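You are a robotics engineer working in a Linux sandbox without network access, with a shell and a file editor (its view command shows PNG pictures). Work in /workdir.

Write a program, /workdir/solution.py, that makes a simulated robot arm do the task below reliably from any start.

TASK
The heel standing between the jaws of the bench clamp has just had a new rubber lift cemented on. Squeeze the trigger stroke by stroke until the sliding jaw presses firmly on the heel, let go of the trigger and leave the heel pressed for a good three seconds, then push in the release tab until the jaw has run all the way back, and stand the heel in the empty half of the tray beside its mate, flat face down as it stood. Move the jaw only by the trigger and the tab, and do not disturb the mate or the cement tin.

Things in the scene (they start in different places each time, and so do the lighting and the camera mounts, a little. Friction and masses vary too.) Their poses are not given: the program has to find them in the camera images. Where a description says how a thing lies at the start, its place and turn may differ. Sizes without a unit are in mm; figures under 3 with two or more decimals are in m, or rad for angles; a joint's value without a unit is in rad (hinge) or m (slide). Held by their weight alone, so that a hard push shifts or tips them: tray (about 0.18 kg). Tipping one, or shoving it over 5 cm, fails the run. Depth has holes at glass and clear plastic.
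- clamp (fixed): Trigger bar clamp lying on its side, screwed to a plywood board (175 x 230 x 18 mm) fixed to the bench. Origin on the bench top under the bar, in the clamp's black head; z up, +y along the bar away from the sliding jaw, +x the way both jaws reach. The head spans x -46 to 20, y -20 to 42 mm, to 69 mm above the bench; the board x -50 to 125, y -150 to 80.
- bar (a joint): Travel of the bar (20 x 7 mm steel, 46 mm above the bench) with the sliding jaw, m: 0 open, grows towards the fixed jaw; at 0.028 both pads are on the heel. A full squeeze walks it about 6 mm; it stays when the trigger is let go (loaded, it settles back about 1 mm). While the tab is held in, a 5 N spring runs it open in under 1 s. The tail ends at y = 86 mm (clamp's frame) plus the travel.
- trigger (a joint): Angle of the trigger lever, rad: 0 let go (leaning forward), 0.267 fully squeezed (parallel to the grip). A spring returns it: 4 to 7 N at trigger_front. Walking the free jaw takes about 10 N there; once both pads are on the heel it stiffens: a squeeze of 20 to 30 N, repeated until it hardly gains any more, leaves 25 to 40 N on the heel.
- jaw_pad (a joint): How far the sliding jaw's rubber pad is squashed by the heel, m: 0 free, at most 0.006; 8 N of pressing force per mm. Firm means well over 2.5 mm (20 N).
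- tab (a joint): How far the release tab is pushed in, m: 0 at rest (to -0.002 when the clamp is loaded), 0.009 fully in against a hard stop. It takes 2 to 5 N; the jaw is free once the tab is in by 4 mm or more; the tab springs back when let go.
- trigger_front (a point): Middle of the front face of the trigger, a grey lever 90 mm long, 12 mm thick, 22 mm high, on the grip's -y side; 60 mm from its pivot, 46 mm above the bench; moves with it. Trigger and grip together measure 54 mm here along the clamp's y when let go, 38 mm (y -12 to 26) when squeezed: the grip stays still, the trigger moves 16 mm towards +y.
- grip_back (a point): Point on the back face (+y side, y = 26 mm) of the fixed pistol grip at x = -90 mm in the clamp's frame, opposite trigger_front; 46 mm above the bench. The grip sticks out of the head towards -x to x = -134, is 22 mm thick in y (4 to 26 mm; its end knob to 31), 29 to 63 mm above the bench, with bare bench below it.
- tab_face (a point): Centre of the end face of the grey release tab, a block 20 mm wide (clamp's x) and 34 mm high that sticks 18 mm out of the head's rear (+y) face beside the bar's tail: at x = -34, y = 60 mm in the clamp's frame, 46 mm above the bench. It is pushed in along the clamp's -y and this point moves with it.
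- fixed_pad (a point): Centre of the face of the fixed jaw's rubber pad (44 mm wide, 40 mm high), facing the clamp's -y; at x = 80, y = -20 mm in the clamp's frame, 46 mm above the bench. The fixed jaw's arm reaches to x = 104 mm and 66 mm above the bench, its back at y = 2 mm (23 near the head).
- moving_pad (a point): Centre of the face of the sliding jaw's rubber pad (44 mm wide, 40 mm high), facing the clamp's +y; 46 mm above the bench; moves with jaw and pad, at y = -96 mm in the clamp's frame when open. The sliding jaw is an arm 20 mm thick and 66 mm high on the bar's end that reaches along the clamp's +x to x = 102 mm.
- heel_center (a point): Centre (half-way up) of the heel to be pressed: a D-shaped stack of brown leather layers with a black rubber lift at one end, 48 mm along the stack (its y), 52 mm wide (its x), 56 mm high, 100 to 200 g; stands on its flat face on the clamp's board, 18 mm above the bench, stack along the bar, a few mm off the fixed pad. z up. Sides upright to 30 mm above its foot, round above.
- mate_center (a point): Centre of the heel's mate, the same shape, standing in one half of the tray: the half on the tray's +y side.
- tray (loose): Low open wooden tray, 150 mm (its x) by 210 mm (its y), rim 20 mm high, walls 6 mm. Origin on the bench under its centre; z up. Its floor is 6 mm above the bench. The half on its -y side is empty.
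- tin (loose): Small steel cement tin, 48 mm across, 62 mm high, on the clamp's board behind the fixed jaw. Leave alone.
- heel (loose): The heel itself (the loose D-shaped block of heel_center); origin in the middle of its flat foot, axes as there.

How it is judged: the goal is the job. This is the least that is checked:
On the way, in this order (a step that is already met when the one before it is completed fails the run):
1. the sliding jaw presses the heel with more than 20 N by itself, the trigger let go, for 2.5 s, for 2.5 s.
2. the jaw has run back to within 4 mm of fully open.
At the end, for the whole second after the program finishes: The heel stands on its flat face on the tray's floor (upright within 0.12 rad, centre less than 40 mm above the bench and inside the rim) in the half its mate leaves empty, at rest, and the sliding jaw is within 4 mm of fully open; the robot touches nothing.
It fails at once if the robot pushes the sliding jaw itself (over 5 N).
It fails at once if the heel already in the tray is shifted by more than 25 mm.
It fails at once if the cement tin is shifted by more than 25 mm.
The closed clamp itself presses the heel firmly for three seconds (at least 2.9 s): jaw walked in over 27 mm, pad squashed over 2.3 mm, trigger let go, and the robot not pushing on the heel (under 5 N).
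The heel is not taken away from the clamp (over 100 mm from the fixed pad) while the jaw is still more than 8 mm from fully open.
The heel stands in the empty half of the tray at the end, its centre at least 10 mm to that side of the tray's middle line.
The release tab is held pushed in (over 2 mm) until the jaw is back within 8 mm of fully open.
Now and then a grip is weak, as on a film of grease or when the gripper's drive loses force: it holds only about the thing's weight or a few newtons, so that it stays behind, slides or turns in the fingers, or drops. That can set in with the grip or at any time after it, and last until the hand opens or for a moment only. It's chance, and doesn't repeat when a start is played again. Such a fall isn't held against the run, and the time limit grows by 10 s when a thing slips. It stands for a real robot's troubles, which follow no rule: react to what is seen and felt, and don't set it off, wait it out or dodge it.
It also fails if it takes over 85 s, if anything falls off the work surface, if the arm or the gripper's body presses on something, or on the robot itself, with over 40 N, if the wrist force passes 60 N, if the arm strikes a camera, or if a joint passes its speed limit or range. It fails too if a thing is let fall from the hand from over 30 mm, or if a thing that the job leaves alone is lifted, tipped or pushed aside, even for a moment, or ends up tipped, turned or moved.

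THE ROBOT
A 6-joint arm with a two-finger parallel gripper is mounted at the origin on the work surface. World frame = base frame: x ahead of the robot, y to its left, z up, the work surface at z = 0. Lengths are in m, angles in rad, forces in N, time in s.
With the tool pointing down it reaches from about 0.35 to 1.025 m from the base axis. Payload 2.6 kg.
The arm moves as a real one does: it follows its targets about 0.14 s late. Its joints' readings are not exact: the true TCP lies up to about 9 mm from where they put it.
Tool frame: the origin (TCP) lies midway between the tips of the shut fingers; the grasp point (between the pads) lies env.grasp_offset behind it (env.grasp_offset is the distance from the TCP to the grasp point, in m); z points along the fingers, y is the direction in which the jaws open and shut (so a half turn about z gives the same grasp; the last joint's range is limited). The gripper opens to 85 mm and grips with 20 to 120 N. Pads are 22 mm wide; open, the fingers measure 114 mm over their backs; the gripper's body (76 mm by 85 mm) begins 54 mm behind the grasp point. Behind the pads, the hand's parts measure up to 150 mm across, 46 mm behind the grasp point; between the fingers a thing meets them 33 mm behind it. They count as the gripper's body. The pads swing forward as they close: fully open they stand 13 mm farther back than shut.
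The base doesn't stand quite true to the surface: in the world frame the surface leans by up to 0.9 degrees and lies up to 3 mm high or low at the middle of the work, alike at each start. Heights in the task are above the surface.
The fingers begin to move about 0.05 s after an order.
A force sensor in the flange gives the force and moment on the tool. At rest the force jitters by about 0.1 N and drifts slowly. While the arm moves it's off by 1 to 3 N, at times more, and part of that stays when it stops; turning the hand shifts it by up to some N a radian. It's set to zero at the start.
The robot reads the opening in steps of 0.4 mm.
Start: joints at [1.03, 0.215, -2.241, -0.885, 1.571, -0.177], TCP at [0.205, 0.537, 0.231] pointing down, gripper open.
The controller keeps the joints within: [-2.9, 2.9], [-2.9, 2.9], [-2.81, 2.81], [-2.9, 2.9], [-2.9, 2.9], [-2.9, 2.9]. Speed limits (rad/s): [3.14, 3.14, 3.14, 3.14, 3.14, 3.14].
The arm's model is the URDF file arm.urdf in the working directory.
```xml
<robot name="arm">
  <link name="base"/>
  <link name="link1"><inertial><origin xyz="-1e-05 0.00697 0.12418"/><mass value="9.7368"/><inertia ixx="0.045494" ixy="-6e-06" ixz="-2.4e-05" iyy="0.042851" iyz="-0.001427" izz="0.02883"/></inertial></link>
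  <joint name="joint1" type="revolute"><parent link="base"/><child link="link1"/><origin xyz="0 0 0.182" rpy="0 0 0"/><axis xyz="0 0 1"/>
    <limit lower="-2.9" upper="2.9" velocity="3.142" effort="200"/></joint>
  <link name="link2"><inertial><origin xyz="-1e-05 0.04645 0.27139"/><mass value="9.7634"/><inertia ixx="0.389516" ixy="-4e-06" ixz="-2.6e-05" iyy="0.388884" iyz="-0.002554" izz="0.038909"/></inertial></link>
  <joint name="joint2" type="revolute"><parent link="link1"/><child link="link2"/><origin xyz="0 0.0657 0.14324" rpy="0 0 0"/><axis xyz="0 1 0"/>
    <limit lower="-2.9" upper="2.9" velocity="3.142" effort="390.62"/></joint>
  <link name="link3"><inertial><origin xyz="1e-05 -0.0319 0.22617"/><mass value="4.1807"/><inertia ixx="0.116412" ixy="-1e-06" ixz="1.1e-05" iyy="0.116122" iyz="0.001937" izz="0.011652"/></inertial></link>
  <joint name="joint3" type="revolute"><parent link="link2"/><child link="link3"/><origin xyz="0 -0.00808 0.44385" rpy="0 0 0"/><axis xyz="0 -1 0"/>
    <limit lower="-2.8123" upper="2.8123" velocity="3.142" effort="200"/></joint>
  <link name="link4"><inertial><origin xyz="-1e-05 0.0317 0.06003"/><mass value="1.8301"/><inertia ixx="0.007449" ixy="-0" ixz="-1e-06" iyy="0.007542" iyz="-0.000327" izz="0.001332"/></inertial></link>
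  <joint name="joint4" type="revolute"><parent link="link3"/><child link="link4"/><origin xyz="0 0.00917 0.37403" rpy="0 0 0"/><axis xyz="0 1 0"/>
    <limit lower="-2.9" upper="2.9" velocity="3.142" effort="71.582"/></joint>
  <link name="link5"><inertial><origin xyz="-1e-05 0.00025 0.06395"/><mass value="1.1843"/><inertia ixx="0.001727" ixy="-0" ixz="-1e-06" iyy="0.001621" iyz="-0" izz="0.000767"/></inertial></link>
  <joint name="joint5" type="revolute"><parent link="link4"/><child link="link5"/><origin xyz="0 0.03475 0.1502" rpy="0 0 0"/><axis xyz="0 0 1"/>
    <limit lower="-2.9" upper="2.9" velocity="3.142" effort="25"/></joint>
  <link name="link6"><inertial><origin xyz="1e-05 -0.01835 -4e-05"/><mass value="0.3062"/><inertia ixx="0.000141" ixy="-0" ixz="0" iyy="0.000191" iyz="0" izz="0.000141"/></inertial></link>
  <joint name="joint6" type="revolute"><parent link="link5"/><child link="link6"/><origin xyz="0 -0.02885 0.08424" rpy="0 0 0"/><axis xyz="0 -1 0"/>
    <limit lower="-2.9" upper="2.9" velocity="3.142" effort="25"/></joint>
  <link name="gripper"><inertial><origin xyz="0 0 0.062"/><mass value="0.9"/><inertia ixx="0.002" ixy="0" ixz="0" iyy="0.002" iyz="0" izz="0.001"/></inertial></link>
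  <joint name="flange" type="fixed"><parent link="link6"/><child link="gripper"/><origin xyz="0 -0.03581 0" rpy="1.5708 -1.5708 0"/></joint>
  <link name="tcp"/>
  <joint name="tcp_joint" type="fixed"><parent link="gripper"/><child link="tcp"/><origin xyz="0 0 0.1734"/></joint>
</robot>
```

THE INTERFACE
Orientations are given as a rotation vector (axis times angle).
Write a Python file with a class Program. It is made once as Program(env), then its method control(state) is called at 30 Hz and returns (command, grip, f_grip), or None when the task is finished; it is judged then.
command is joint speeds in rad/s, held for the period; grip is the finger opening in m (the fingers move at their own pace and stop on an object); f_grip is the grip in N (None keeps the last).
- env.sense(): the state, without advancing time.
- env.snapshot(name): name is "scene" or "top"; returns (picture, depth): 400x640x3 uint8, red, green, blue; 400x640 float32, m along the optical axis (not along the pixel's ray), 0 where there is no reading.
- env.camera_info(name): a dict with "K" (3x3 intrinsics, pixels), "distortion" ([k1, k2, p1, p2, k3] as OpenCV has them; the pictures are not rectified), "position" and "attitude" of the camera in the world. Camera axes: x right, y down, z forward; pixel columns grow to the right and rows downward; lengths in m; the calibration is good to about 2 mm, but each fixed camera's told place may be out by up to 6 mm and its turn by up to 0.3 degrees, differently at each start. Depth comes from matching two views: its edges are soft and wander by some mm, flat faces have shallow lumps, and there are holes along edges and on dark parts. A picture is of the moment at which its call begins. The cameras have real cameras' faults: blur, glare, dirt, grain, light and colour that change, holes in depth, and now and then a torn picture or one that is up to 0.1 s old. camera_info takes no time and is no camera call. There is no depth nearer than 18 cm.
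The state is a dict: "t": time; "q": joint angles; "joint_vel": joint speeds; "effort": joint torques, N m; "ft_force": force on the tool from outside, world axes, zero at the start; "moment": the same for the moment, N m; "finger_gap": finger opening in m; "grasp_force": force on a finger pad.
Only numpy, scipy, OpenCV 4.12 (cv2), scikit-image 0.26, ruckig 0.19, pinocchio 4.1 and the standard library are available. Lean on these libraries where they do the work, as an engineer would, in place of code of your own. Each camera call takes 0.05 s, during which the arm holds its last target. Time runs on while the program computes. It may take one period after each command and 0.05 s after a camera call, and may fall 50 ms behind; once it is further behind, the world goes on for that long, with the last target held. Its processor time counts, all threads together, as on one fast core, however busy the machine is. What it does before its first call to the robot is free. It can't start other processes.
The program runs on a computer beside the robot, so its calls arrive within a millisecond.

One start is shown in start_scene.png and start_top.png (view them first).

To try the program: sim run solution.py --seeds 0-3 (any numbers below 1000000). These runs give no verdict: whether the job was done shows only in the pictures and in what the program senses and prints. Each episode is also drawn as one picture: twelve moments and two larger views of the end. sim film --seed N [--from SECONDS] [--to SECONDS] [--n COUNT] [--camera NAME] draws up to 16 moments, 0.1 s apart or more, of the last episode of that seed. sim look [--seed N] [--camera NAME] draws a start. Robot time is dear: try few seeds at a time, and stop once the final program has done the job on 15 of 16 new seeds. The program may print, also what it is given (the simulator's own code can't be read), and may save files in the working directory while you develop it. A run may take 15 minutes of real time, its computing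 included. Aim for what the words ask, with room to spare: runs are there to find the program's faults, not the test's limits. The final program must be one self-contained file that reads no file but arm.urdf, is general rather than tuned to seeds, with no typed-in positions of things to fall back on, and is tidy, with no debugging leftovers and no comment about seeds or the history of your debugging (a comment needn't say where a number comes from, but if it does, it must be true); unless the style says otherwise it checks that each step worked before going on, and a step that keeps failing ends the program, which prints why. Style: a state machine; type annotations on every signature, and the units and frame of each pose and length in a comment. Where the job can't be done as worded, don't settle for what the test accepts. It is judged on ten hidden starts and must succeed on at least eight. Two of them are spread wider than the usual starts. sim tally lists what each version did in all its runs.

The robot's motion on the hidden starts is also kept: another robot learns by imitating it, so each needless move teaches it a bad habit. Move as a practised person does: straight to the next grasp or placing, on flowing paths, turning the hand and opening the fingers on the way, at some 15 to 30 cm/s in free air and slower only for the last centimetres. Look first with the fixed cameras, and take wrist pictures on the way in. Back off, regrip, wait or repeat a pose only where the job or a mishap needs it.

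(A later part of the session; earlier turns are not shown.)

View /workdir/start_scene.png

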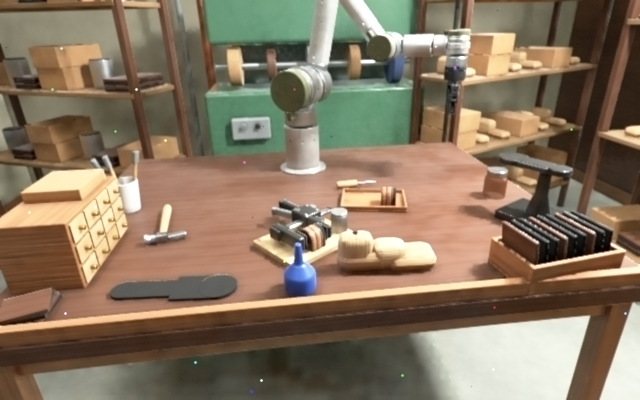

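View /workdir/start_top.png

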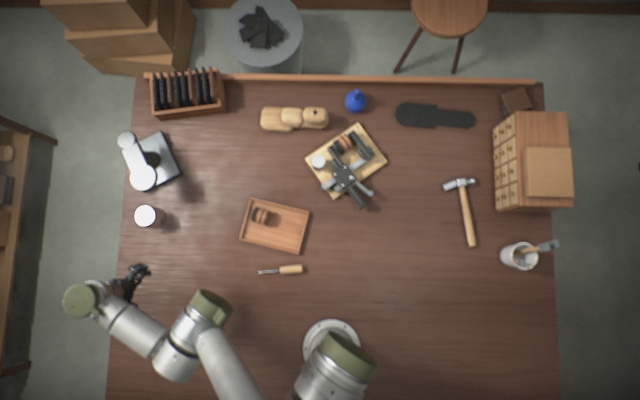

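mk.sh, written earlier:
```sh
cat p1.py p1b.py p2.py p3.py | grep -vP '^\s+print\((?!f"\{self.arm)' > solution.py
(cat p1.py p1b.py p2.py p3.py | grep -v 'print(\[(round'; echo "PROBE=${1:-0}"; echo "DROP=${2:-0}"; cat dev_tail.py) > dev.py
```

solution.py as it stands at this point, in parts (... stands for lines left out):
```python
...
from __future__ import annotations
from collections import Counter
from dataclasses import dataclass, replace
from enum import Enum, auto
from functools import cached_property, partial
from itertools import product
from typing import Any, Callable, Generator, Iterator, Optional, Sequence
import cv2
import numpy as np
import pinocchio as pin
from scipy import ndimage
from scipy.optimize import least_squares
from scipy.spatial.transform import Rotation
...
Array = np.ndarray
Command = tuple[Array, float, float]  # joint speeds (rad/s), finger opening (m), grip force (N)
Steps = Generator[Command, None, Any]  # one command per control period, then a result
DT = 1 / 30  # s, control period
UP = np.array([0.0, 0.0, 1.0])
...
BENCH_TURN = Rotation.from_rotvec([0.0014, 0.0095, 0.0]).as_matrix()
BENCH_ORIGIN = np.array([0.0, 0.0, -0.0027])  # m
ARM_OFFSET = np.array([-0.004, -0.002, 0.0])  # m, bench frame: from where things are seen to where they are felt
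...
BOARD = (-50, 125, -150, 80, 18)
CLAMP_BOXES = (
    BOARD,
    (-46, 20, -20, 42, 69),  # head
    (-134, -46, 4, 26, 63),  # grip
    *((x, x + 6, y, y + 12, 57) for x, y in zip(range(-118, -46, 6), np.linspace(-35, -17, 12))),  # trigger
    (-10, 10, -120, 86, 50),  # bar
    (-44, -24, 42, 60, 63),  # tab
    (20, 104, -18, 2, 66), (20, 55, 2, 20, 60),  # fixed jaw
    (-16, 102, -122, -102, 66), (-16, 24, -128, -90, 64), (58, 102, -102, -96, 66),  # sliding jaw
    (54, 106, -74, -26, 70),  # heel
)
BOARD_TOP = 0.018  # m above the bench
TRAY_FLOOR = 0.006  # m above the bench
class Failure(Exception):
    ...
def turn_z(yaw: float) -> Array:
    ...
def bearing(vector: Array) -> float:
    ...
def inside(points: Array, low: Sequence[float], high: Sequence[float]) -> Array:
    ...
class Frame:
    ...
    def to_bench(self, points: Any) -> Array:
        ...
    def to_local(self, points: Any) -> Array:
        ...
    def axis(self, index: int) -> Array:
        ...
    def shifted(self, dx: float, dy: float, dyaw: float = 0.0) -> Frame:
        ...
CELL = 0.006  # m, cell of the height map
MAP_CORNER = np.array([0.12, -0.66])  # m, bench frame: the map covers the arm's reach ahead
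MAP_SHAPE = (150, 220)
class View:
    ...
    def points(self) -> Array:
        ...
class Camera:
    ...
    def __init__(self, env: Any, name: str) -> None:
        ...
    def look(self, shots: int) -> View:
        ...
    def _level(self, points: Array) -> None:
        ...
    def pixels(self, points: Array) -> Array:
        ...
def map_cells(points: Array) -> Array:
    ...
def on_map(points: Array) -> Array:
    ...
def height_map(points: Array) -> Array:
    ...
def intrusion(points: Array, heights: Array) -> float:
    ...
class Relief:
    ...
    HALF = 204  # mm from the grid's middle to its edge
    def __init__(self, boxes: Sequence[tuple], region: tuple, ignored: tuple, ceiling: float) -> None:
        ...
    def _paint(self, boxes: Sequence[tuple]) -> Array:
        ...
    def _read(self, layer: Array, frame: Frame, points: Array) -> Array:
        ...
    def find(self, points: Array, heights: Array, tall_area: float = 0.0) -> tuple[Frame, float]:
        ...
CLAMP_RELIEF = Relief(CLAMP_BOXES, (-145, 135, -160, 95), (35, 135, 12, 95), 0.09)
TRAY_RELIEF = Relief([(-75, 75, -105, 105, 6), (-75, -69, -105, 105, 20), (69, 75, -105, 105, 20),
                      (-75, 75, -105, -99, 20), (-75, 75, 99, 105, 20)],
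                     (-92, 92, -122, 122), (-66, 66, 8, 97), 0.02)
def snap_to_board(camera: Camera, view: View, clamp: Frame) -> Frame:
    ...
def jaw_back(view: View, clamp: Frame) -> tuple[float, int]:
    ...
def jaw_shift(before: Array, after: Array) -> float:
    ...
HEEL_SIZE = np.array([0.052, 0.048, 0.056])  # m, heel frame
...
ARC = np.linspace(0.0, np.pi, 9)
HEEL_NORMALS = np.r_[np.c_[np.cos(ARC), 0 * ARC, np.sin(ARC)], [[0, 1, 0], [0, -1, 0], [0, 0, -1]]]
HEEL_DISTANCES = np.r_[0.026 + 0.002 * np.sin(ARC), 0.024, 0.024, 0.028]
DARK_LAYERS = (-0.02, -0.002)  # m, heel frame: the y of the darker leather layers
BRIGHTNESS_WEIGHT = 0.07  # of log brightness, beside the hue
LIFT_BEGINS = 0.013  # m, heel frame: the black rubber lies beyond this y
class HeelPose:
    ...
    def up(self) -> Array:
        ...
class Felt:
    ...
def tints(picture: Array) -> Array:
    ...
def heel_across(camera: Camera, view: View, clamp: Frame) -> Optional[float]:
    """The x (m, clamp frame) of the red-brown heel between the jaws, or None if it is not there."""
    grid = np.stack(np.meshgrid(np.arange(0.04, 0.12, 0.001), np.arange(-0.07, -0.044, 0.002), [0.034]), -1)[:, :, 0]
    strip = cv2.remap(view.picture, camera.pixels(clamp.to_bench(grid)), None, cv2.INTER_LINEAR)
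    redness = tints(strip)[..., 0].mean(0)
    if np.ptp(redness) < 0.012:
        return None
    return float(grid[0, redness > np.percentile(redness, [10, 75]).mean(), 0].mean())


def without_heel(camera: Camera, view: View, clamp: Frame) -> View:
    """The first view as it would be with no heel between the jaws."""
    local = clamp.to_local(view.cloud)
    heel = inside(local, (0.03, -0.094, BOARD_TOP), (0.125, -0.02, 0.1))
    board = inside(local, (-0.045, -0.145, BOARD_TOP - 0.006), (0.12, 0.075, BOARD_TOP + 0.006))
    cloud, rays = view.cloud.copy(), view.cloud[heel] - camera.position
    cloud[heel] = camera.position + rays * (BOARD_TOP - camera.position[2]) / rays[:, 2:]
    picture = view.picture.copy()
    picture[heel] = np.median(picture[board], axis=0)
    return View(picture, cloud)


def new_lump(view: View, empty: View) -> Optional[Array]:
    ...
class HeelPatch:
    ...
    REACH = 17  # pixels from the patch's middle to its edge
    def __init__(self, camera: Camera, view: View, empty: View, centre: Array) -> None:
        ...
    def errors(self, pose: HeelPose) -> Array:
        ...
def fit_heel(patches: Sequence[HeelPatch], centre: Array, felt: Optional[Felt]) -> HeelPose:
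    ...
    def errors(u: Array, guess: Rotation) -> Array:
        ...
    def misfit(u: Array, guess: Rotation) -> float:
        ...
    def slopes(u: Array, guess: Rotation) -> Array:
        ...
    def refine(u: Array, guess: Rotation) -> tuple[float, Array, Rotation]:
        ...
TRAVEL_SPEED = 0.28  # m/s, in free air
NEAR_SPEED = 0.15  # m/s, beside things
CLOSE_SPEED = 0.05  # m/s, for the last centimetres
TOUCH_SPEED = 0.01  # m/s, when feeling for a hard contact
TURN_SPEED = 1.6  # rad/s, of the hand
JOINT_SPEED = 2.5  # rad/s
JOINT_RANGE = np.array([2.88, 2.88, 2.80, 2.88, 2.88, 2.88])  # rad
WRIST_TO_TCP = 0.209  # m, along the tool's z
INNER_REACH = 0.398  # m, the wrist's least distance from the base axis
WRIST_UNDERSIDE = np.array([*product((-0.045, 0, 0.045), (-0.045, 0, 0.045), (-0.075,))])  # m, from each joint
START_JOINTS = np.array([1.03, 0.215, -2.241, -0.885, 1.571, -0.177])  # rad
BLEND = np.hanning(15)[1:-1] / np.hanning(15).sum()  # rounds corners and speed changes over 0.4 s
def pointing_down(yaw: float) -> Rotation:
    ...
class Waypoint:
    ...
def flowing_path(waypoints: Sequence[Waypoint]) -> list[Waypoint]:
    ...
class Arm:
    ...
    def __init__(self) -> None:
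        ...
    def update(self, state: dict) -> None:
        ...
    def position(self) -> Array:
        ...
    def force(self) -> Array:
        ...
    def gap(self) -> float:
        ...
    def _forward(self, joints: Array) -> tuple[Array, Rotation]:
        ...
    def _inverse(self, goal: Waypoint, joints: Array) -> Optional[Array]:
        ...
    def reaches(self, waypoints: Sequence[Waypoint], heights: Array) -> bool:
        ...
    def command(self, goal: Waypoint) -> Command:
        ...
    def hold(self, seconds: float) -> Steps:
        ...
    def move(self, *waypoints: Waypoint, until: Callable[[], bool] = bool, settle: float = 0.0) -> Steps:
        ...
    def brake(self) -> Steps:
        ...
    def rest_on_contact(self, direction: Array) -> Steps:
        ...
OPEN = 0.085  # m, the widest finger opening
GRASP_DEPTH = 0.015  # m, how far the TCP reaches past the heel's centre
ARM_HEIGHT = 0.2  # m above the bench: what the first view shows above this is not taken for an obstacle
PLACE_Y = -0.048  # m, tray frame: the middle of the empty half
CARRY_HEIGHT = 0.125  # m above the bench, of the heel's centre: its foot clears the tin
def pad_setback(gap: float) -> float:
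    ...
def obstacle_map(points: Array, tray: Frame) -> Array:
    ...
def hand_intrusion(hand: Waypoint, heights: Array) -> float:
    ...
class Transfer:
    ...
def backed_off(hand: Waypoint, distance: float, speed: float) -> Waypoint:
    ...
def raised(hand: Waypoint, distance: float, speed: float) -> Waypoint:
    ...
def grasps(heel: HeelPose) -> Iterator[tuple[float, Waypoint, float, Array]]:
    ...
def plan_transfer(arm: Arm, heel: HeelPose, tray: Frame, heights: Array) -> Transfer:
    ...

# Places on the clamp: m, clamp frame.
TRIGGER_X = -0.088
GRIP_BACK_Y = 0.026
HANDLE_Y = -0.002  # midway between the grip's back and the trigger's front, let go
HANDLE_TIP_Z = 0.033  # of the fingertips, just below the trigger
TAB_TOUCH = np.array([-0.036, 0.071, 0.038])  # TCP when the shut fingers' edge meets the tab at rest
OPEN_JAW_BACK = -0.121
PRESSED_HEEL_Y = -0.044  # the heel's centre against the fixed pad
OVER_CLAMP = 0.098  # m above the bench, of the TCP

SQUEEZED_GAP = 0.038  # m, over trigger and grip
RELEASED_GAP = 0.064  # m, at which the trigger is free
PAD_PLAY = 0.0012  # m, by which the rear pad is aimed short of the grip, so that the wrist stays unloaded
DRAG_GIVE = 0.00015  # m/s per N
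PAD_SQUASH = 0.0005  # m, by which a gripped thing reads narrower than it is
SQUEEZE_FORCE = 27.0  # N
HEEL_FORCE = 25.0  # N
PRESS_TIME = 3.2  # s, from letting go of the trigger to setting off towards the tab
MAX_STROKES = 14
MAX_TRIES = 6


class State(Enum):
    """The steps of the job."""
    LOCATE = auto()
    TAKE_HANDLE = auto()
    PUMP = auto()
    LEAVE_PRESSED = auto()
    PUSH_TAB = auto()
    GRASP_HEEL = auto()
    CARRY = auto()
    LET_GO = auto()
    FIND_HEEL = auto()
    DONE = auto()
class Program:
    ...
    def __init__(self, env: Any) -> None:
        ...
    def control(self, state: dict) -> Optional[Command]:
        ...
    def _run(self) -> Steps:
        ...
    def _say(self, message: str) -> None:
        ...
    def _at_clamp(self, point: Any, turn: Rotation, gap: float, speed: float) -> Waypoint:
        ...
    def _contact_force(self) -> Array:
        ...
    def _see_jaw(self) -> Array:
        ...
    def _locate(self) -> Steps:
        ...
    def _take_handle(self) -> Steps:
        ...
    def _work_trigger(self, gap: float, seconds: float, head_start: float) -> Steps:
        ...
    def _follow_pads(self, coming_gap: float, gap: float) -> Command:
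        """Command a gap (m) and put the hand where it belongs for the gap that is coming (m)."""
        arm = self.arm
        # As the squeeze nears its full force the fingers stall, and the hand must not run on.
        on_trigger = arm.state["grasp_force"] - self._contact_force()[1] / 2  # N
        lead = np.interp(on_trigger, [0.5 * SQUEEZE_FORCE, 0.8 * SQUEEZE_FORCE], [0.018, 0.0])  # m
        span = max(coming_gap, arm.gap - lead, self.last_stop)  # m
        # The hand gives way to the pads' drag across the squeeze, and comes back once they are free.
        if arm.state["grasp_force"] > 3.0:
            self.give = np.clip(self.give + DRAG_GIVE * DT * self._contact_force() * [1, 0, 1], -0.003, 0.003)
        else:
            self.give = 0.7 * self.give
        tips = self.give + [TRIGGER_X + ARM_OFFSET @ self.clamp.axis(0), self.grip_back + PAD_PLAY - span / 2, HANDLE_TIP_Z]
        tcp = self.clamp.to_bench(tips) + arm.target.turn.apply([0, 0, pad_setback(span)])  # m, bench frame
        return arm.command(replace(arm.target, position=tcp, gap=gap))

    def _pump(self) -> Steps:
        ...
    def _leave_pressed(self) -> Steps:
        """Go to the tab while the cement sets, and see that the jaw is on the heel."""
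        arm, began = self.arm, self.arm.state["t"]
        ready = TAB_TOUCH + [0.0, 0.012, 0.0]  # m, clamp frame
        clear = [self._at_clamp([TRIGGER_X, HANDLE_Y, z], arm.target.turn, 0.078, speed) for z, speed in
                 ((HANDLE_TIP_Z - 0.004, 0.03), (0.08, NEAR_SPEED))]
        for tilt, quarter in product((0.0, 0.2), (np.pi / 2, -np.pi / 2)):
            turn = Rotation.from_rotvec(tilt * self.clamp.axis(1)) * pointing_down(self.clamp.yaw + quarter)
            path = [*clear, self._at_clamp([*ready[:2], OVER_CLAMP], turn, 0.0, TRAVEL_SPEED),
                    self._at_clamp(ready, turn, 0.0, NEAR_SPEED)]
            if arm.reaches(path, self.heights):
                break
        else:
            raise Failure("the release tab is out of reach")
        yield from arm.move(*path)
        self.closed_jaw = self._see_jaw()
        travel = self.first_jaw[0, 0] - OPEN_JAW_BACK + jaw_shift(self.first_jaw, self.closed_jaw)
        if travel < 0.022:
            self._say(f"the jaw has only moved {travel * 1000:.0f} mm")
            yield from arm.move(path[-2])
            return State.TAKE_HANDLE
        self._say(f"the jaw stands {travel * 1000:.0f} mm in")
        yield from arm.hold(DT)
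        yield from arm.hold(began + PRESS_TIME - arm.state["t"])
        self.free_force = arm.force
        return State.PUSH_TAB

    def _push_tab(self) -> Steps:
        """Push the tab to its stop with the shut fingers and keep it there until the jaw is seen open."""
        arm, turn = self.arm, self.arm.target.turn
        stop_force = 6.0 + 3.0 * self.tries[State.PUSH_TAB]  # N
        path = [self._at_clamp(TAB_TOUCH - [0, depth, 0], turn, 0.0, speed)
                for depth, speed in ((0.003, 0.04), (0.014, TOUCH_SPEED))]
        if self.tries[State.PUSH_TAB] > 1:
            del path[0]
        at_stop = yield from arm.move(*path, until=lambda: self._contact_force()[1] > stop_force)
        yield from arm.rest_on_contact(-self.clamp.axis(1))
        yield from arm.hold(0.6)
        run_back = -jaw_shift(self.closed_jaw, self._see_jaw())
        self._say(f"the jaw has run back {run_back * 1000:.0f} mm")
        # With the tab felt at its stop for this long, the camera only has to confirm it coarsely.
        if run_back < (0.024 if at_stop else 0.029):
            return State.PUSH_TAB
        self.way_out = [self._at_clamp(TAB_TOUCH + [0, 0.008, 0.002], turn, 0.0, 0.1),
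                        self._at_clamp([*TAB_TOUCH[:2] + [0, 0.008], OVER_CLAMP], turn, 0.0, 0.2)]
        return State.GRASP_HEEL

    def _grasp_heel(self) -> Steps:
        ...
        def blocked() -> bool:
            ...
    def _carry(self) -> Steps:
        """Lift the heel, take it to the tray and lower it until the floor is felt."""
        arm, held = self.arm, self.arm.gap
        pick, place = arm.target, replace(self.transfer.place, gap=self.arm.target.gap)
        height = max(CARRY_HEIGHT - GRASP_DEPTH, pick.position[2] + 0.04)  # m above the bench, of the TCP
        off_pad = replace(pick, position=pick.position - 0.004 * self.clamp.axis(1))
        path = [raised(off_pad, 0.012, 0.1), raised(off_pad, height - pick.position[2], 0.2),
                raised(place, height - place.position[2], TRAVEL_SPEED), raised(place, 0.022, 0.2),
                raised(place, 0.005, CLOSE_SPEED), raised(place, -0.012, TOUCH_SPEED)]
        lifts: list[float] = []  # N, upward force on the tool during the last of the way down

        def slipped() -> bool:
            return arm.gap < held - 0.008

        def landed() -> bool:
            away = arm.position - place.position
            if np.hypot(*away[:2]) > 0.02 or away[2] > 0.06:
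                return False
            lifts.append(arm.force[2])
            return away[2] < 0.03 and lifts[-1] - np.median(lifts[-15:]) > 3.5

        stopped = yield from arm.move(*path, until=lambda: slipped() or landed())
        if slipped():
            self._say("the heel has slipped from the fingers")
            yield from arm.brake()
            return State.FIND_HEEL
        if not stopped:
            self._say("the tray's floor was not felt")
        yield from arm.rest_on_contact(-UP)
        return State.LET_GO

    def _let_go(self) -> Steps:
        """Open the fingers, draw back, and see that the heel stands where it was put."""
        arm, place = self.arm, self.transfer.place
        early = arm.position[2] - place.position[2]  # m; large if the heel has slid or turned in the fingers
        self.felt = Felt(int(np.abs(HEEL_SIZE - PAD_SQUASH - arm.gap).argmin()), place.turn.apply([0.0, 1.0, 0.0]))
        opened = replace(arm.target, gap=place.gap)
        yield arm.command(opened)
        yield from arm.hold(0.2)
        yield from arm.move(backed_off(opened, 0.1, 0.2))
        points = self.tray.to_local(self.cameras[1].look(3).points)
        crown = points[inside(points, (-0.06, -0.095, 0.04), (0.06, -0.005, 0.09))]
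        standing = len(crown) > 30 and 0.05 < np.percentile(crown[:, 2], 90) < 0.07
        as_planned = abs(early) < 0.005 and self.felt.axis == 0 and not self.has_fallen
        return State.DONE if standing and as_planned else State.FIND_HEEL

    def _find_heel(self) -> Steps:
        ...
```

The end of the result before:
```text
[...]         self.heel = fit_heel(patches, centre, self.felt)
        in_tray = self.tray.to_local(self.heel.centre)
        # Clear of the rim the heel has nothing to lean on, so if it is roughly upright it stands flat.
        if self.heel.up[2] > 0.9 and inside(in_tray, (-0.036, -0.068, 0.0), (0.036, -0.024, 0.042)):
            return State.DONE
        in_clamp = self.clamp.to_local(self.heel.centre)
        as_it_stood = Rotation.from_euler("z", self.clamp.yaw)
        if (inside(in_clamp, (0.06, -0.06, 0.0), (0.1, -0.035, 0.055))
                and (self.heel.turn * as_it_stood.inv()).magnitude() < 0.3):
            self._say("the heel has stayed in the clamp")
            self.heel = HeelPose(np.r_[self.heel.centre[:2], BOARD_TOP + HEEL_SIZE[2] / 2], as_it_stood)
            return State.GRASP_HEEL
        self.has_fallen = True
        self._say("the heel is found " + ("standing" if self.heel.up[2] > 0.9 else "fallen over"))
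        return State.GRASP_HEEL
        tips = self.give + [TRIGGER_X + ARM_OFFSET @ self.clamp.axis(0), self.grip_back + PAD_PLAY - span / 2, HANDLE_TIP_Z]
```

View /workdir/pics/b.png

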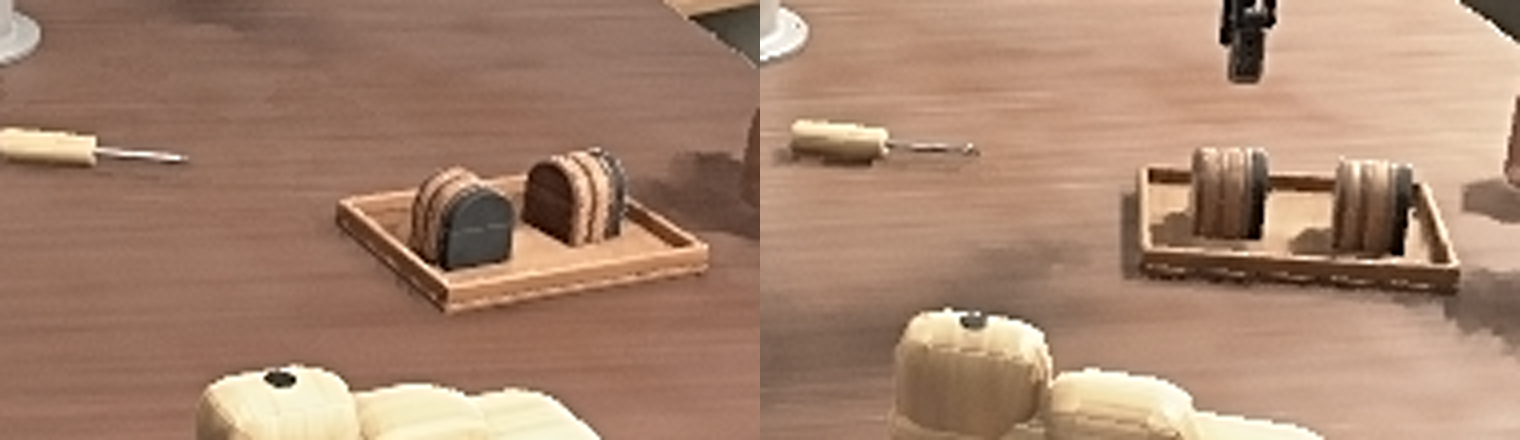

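```bash
cd /workdir; python3 - <<'E'
def rep(s,a,b): assert a in s,a; return s.replace(a,b)
s=open('p1b.py').read()
a=s.index('    """The x (m, clamp frame) of the red');b=s.index("def without_heel")
s=s[:a]+'''    """The x (m, clamp frame) of the heel between the jaws, by height and colour; None if it is not there."""
    points = clamp.to_local(view.points)
    crown = points[inside(points, (0.035, -0.066, 0.05), (0.125, -0.036, 0.09))]
    if len(crown) < 20:
        return None
    estimates = [np.percentile(crown[:, 0], [10, 90]).mean()]
    grid = np.stack(np.meshgrid(np.arange(0.04, 0.12, 0.001), np.arange(-0.07, -0.044, 0.002), [0.034]), -1)[:, :, 0]
    strip = cv2.remap(view.picture, camera.pixels(clamp.to_bench(grid)), None, cv2.INTER_LINEAR)
    redness = tints(strip)[..., 0].mean(0)
    if np.ptp(redness) > 0.02:
        estimates.append(grid[0, redness > np.percentile(redness, [10, 75]).mean(), 0].mean())
    return float(np.mean(estimates))


'''+s[b:]
open('p1b.py','w').write(s)
s=open('p3.py').read()
s=rep(s,'''        if slipped():
            self._say''','''        if stopped and not slipped() and arm.position[2] > place.position[2] + 0.005:
            # Either the heel has slid down in the fingers or a jolt felt like the floor: go on slowly.
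            hanging = np.median(lifts[-15:])  # N
            yield from arm.rest_on_contact(-UP)
            yield from arm.hold(0.2)
            stopped = yield from arm.move(path[-1], until=lambda: slipped() or arm.force[2] > hanging + LANDING_FORCE)
        if slipped():
            self._say''')
s=rep(s,"lifts[-15:]) > 3.5","lifts[-15:]) > LANDING_FORCE")
s=rep(s,"PRESS_TIME = ","LANDING_FORCE = 3.5  # N\nPRESS_TIME = ")
s=rep(s,"        self.felt = Felt(int(np.abs(HEEL_SIZE - PAD_SQUASH - arm.gap).argmin()), place.turn.apply([0.0, 1.0, 0.0]))\n","        off_size = np.abs(HEEL_SIZE - PAD_SQUASH - arm.gap)  # m\n        if off_size.min() < 0.0012:\n            self.felt = Felt(int(off_size.argmin()), place.turn.apply([0.0, 1.0, 0.0]))\n")
s=rep(s,"self.felt.axis == 0","off_size.argmin() == 0")
s=rep(s,"        tips = self.give + [TRIGGER_X + ARM_OFFSET @ self.clamp.axis(0), self.grip_back + PAD_PLAY - span / 2, HANDLE_TIP_Z]","        tips = self.give + [TRIGGER_X + ARM_OFFSET @ self.clamp.axis(0),\n                            self.grip_back + PAD_PLAY - span / 2, HANDLE_TIP_Z]  # m, clamp frame")
s=rep(s,"        travel = self.first_jaw[0, 0] - OPEN_JAW_BACK + jaw_shift(self.first_jaw, self.closed_jaw)\n","        walked = jaw_shift(self.first_jaw, self.closed_jaw)  # m\n        travel = walked + next(y for y, count in self.first_jaw if count) - OPEN_JAW_BACK  # m, from fully open\n")
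s=rep(s,"the jaw has only moved {travel * 1000:.0f} mm","the jaw is only {travel * 1000:.0f} mm in")
s=rep(s,"OPEN_JAW_BACK = -0.121","OPEN_JAW_BACK = -0.121  # y of the sliding jaw's back when fully open")
s=rep(s,"        yield from arm.hold(DT)\n        yield from arm.hold(began + PRESS_TIME - arm.state[\"t\"])\n","        while arm.state[\"t\"] < began + PRESS_TIME:\n            yield arm.command(arm.target)\n")
s=rep(s,"self._see_jaw())\n","self._see_jaw())  # m\n")
open('p3.py','w').write(s)
E
sh mk.sh 0 0; grep -n "print(" solution.py; sim run solution.py --seeds 100-107
```

```text
801:        print(f"{self.arm.state['t']:5.1f} s  {message}")
seed 100: ran (27.67 s, 0.19 s of it while the program computed)
  peaks (forces smoothed over 0.04 s; joint_speed as a share of its limit): {'wrist_N': 14.6, 'joint_speed': 0.5}
  printed:
     13.4 s  the trigger gains no more after 7 strokes
     15.6 s  the jaw stands 36 mm in
     18.7 s  the jaw has run back 30 mm
     26.2 s  done: the heel stands in the tray
seed 101: ran (29.14 s, 0.19 s of it while the program computed)
  peaks (forces smoothed over 0.04 s; joint_speed as a share of its limit): {'wrist_N': 24.81, 'joint_speed': 0.47}
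  printed:
     15.0 s  the trigger gains no more after 8 strokes
     17.2 s  the jaw stands 33 mm in
     20.3 s  the jaw has run back 33 mm
     27.7 s  done: the heel stands in the tray
seed 102: ran (34.11 s, 0.56 s of it while the program computed)
  peaks (forces smoothed over 0.04 s; joint_speed as a share of its limit): {'wrist_N': 15.67, 'joint_speed': 0.48}
  printed:
     13.5 s  the trigger gains no more after 7 strokes
     15.7 s  the jaw stands 30 mm in
     18.9 s  the jaw has run back 28 mm
     22.4 s  the heel has slipped from the fingers
     24.6 s  the heel has stayed in the clamp
     32.7 s  done: the heel stands in the tray
seed 103: ran (31.92 s, 0.67 s of it while the program computed)
  peaks (forces smoothed over 0.04 s; joint_speed as a share of its limit): {'wrist_N': 28.14, 'joint_speed': 0.47}
  printed:
     15.4 s  the trigger gains no more after 8 strokes
     17.6 s  the jaw stands 30 mm in
     20.7 s  the jaw has run back 32 mm
     29.7 s  done: the heel stands in the tray
seed 104: ran (29.64 s, 0.19 s of it while the program computed)
  peaks (forces smoothed over 0.04 s; joint_speed as a share of its limit): {'wrist_N': 15.03, 'joint_speed': 0.5}
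  printed:
     15.0 s  the trigger gains no more after 8 strokes
     17.3 s  the jaw stands 31 mm in
     20.3 s  the jaw has run back 33 mm
     28.2 s  done: the heel stands in the tray
seed 105: ran (30.67 s, 0.52 s of it while the program computed)
  peaks (forces smoothed over 0.04 s; joint_speed as a share of its limit): {'wrist_N': 27.1, 'joint_speed': 0.47}
  printed:
     14.1 s  the trigger gains no more after 7 strokes
     16.4 s  the jaw stands 37 mm in
     19.4 s  the jaw has run back 35 mm
     28.6 s  done: the heel stands in the tray
seed 106: ran (28.67 s, 0.12 s of it while the program computed)
  peaks (forces smoothed over 0.04 s; joint_speed as a share of its limit): {'wrist_N': 18.0, 'joint_speed': 0.47}
  printed:
     14.8 s  the trigger gains no more after 8 strokes
     17.0 s  the jaw stands 34 mm in
     20.1 s  the jaw has run back 29 mm
     27.2 s  done: the heel stands in the tray
seed 107: ran (28.6 s, 0.25 s of it while the program computed)
  peaks (forces smoothed over 0.04 s; joint_speed as a share of its limit): {'wrist_N': 24.98, 'joint_speed': 0.46}
  printed:
     14.1 s  the trigger gains no more after 7 strokes
     16.3 s  the jaw stands 35 mm in
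     19.4 s  the jaw has run back 34 mm
     27.1 s  done: the heel stands in the tray
seed 100 drawn, picture: /workdir/pics/film_35_100.png
seed 101 drawn, picture: /workdir/pics/film_35_101.png
seed 102 drawn, picture: /workdir/pics/film_35_102.png
seed 103 drawn, picture: /workdir/pics/film_35_103.png
seed 104 drawn, picture: /workdir/pics/film_35_104.png
seed 105 drawn, picture: /workdir/pics/film_35_105.png
seed 106 drawn, picture: /workdir/pics/film_35_106.png
seed 107 drawn, picture: /workdir/pics/film_35_107.png
8 run
```

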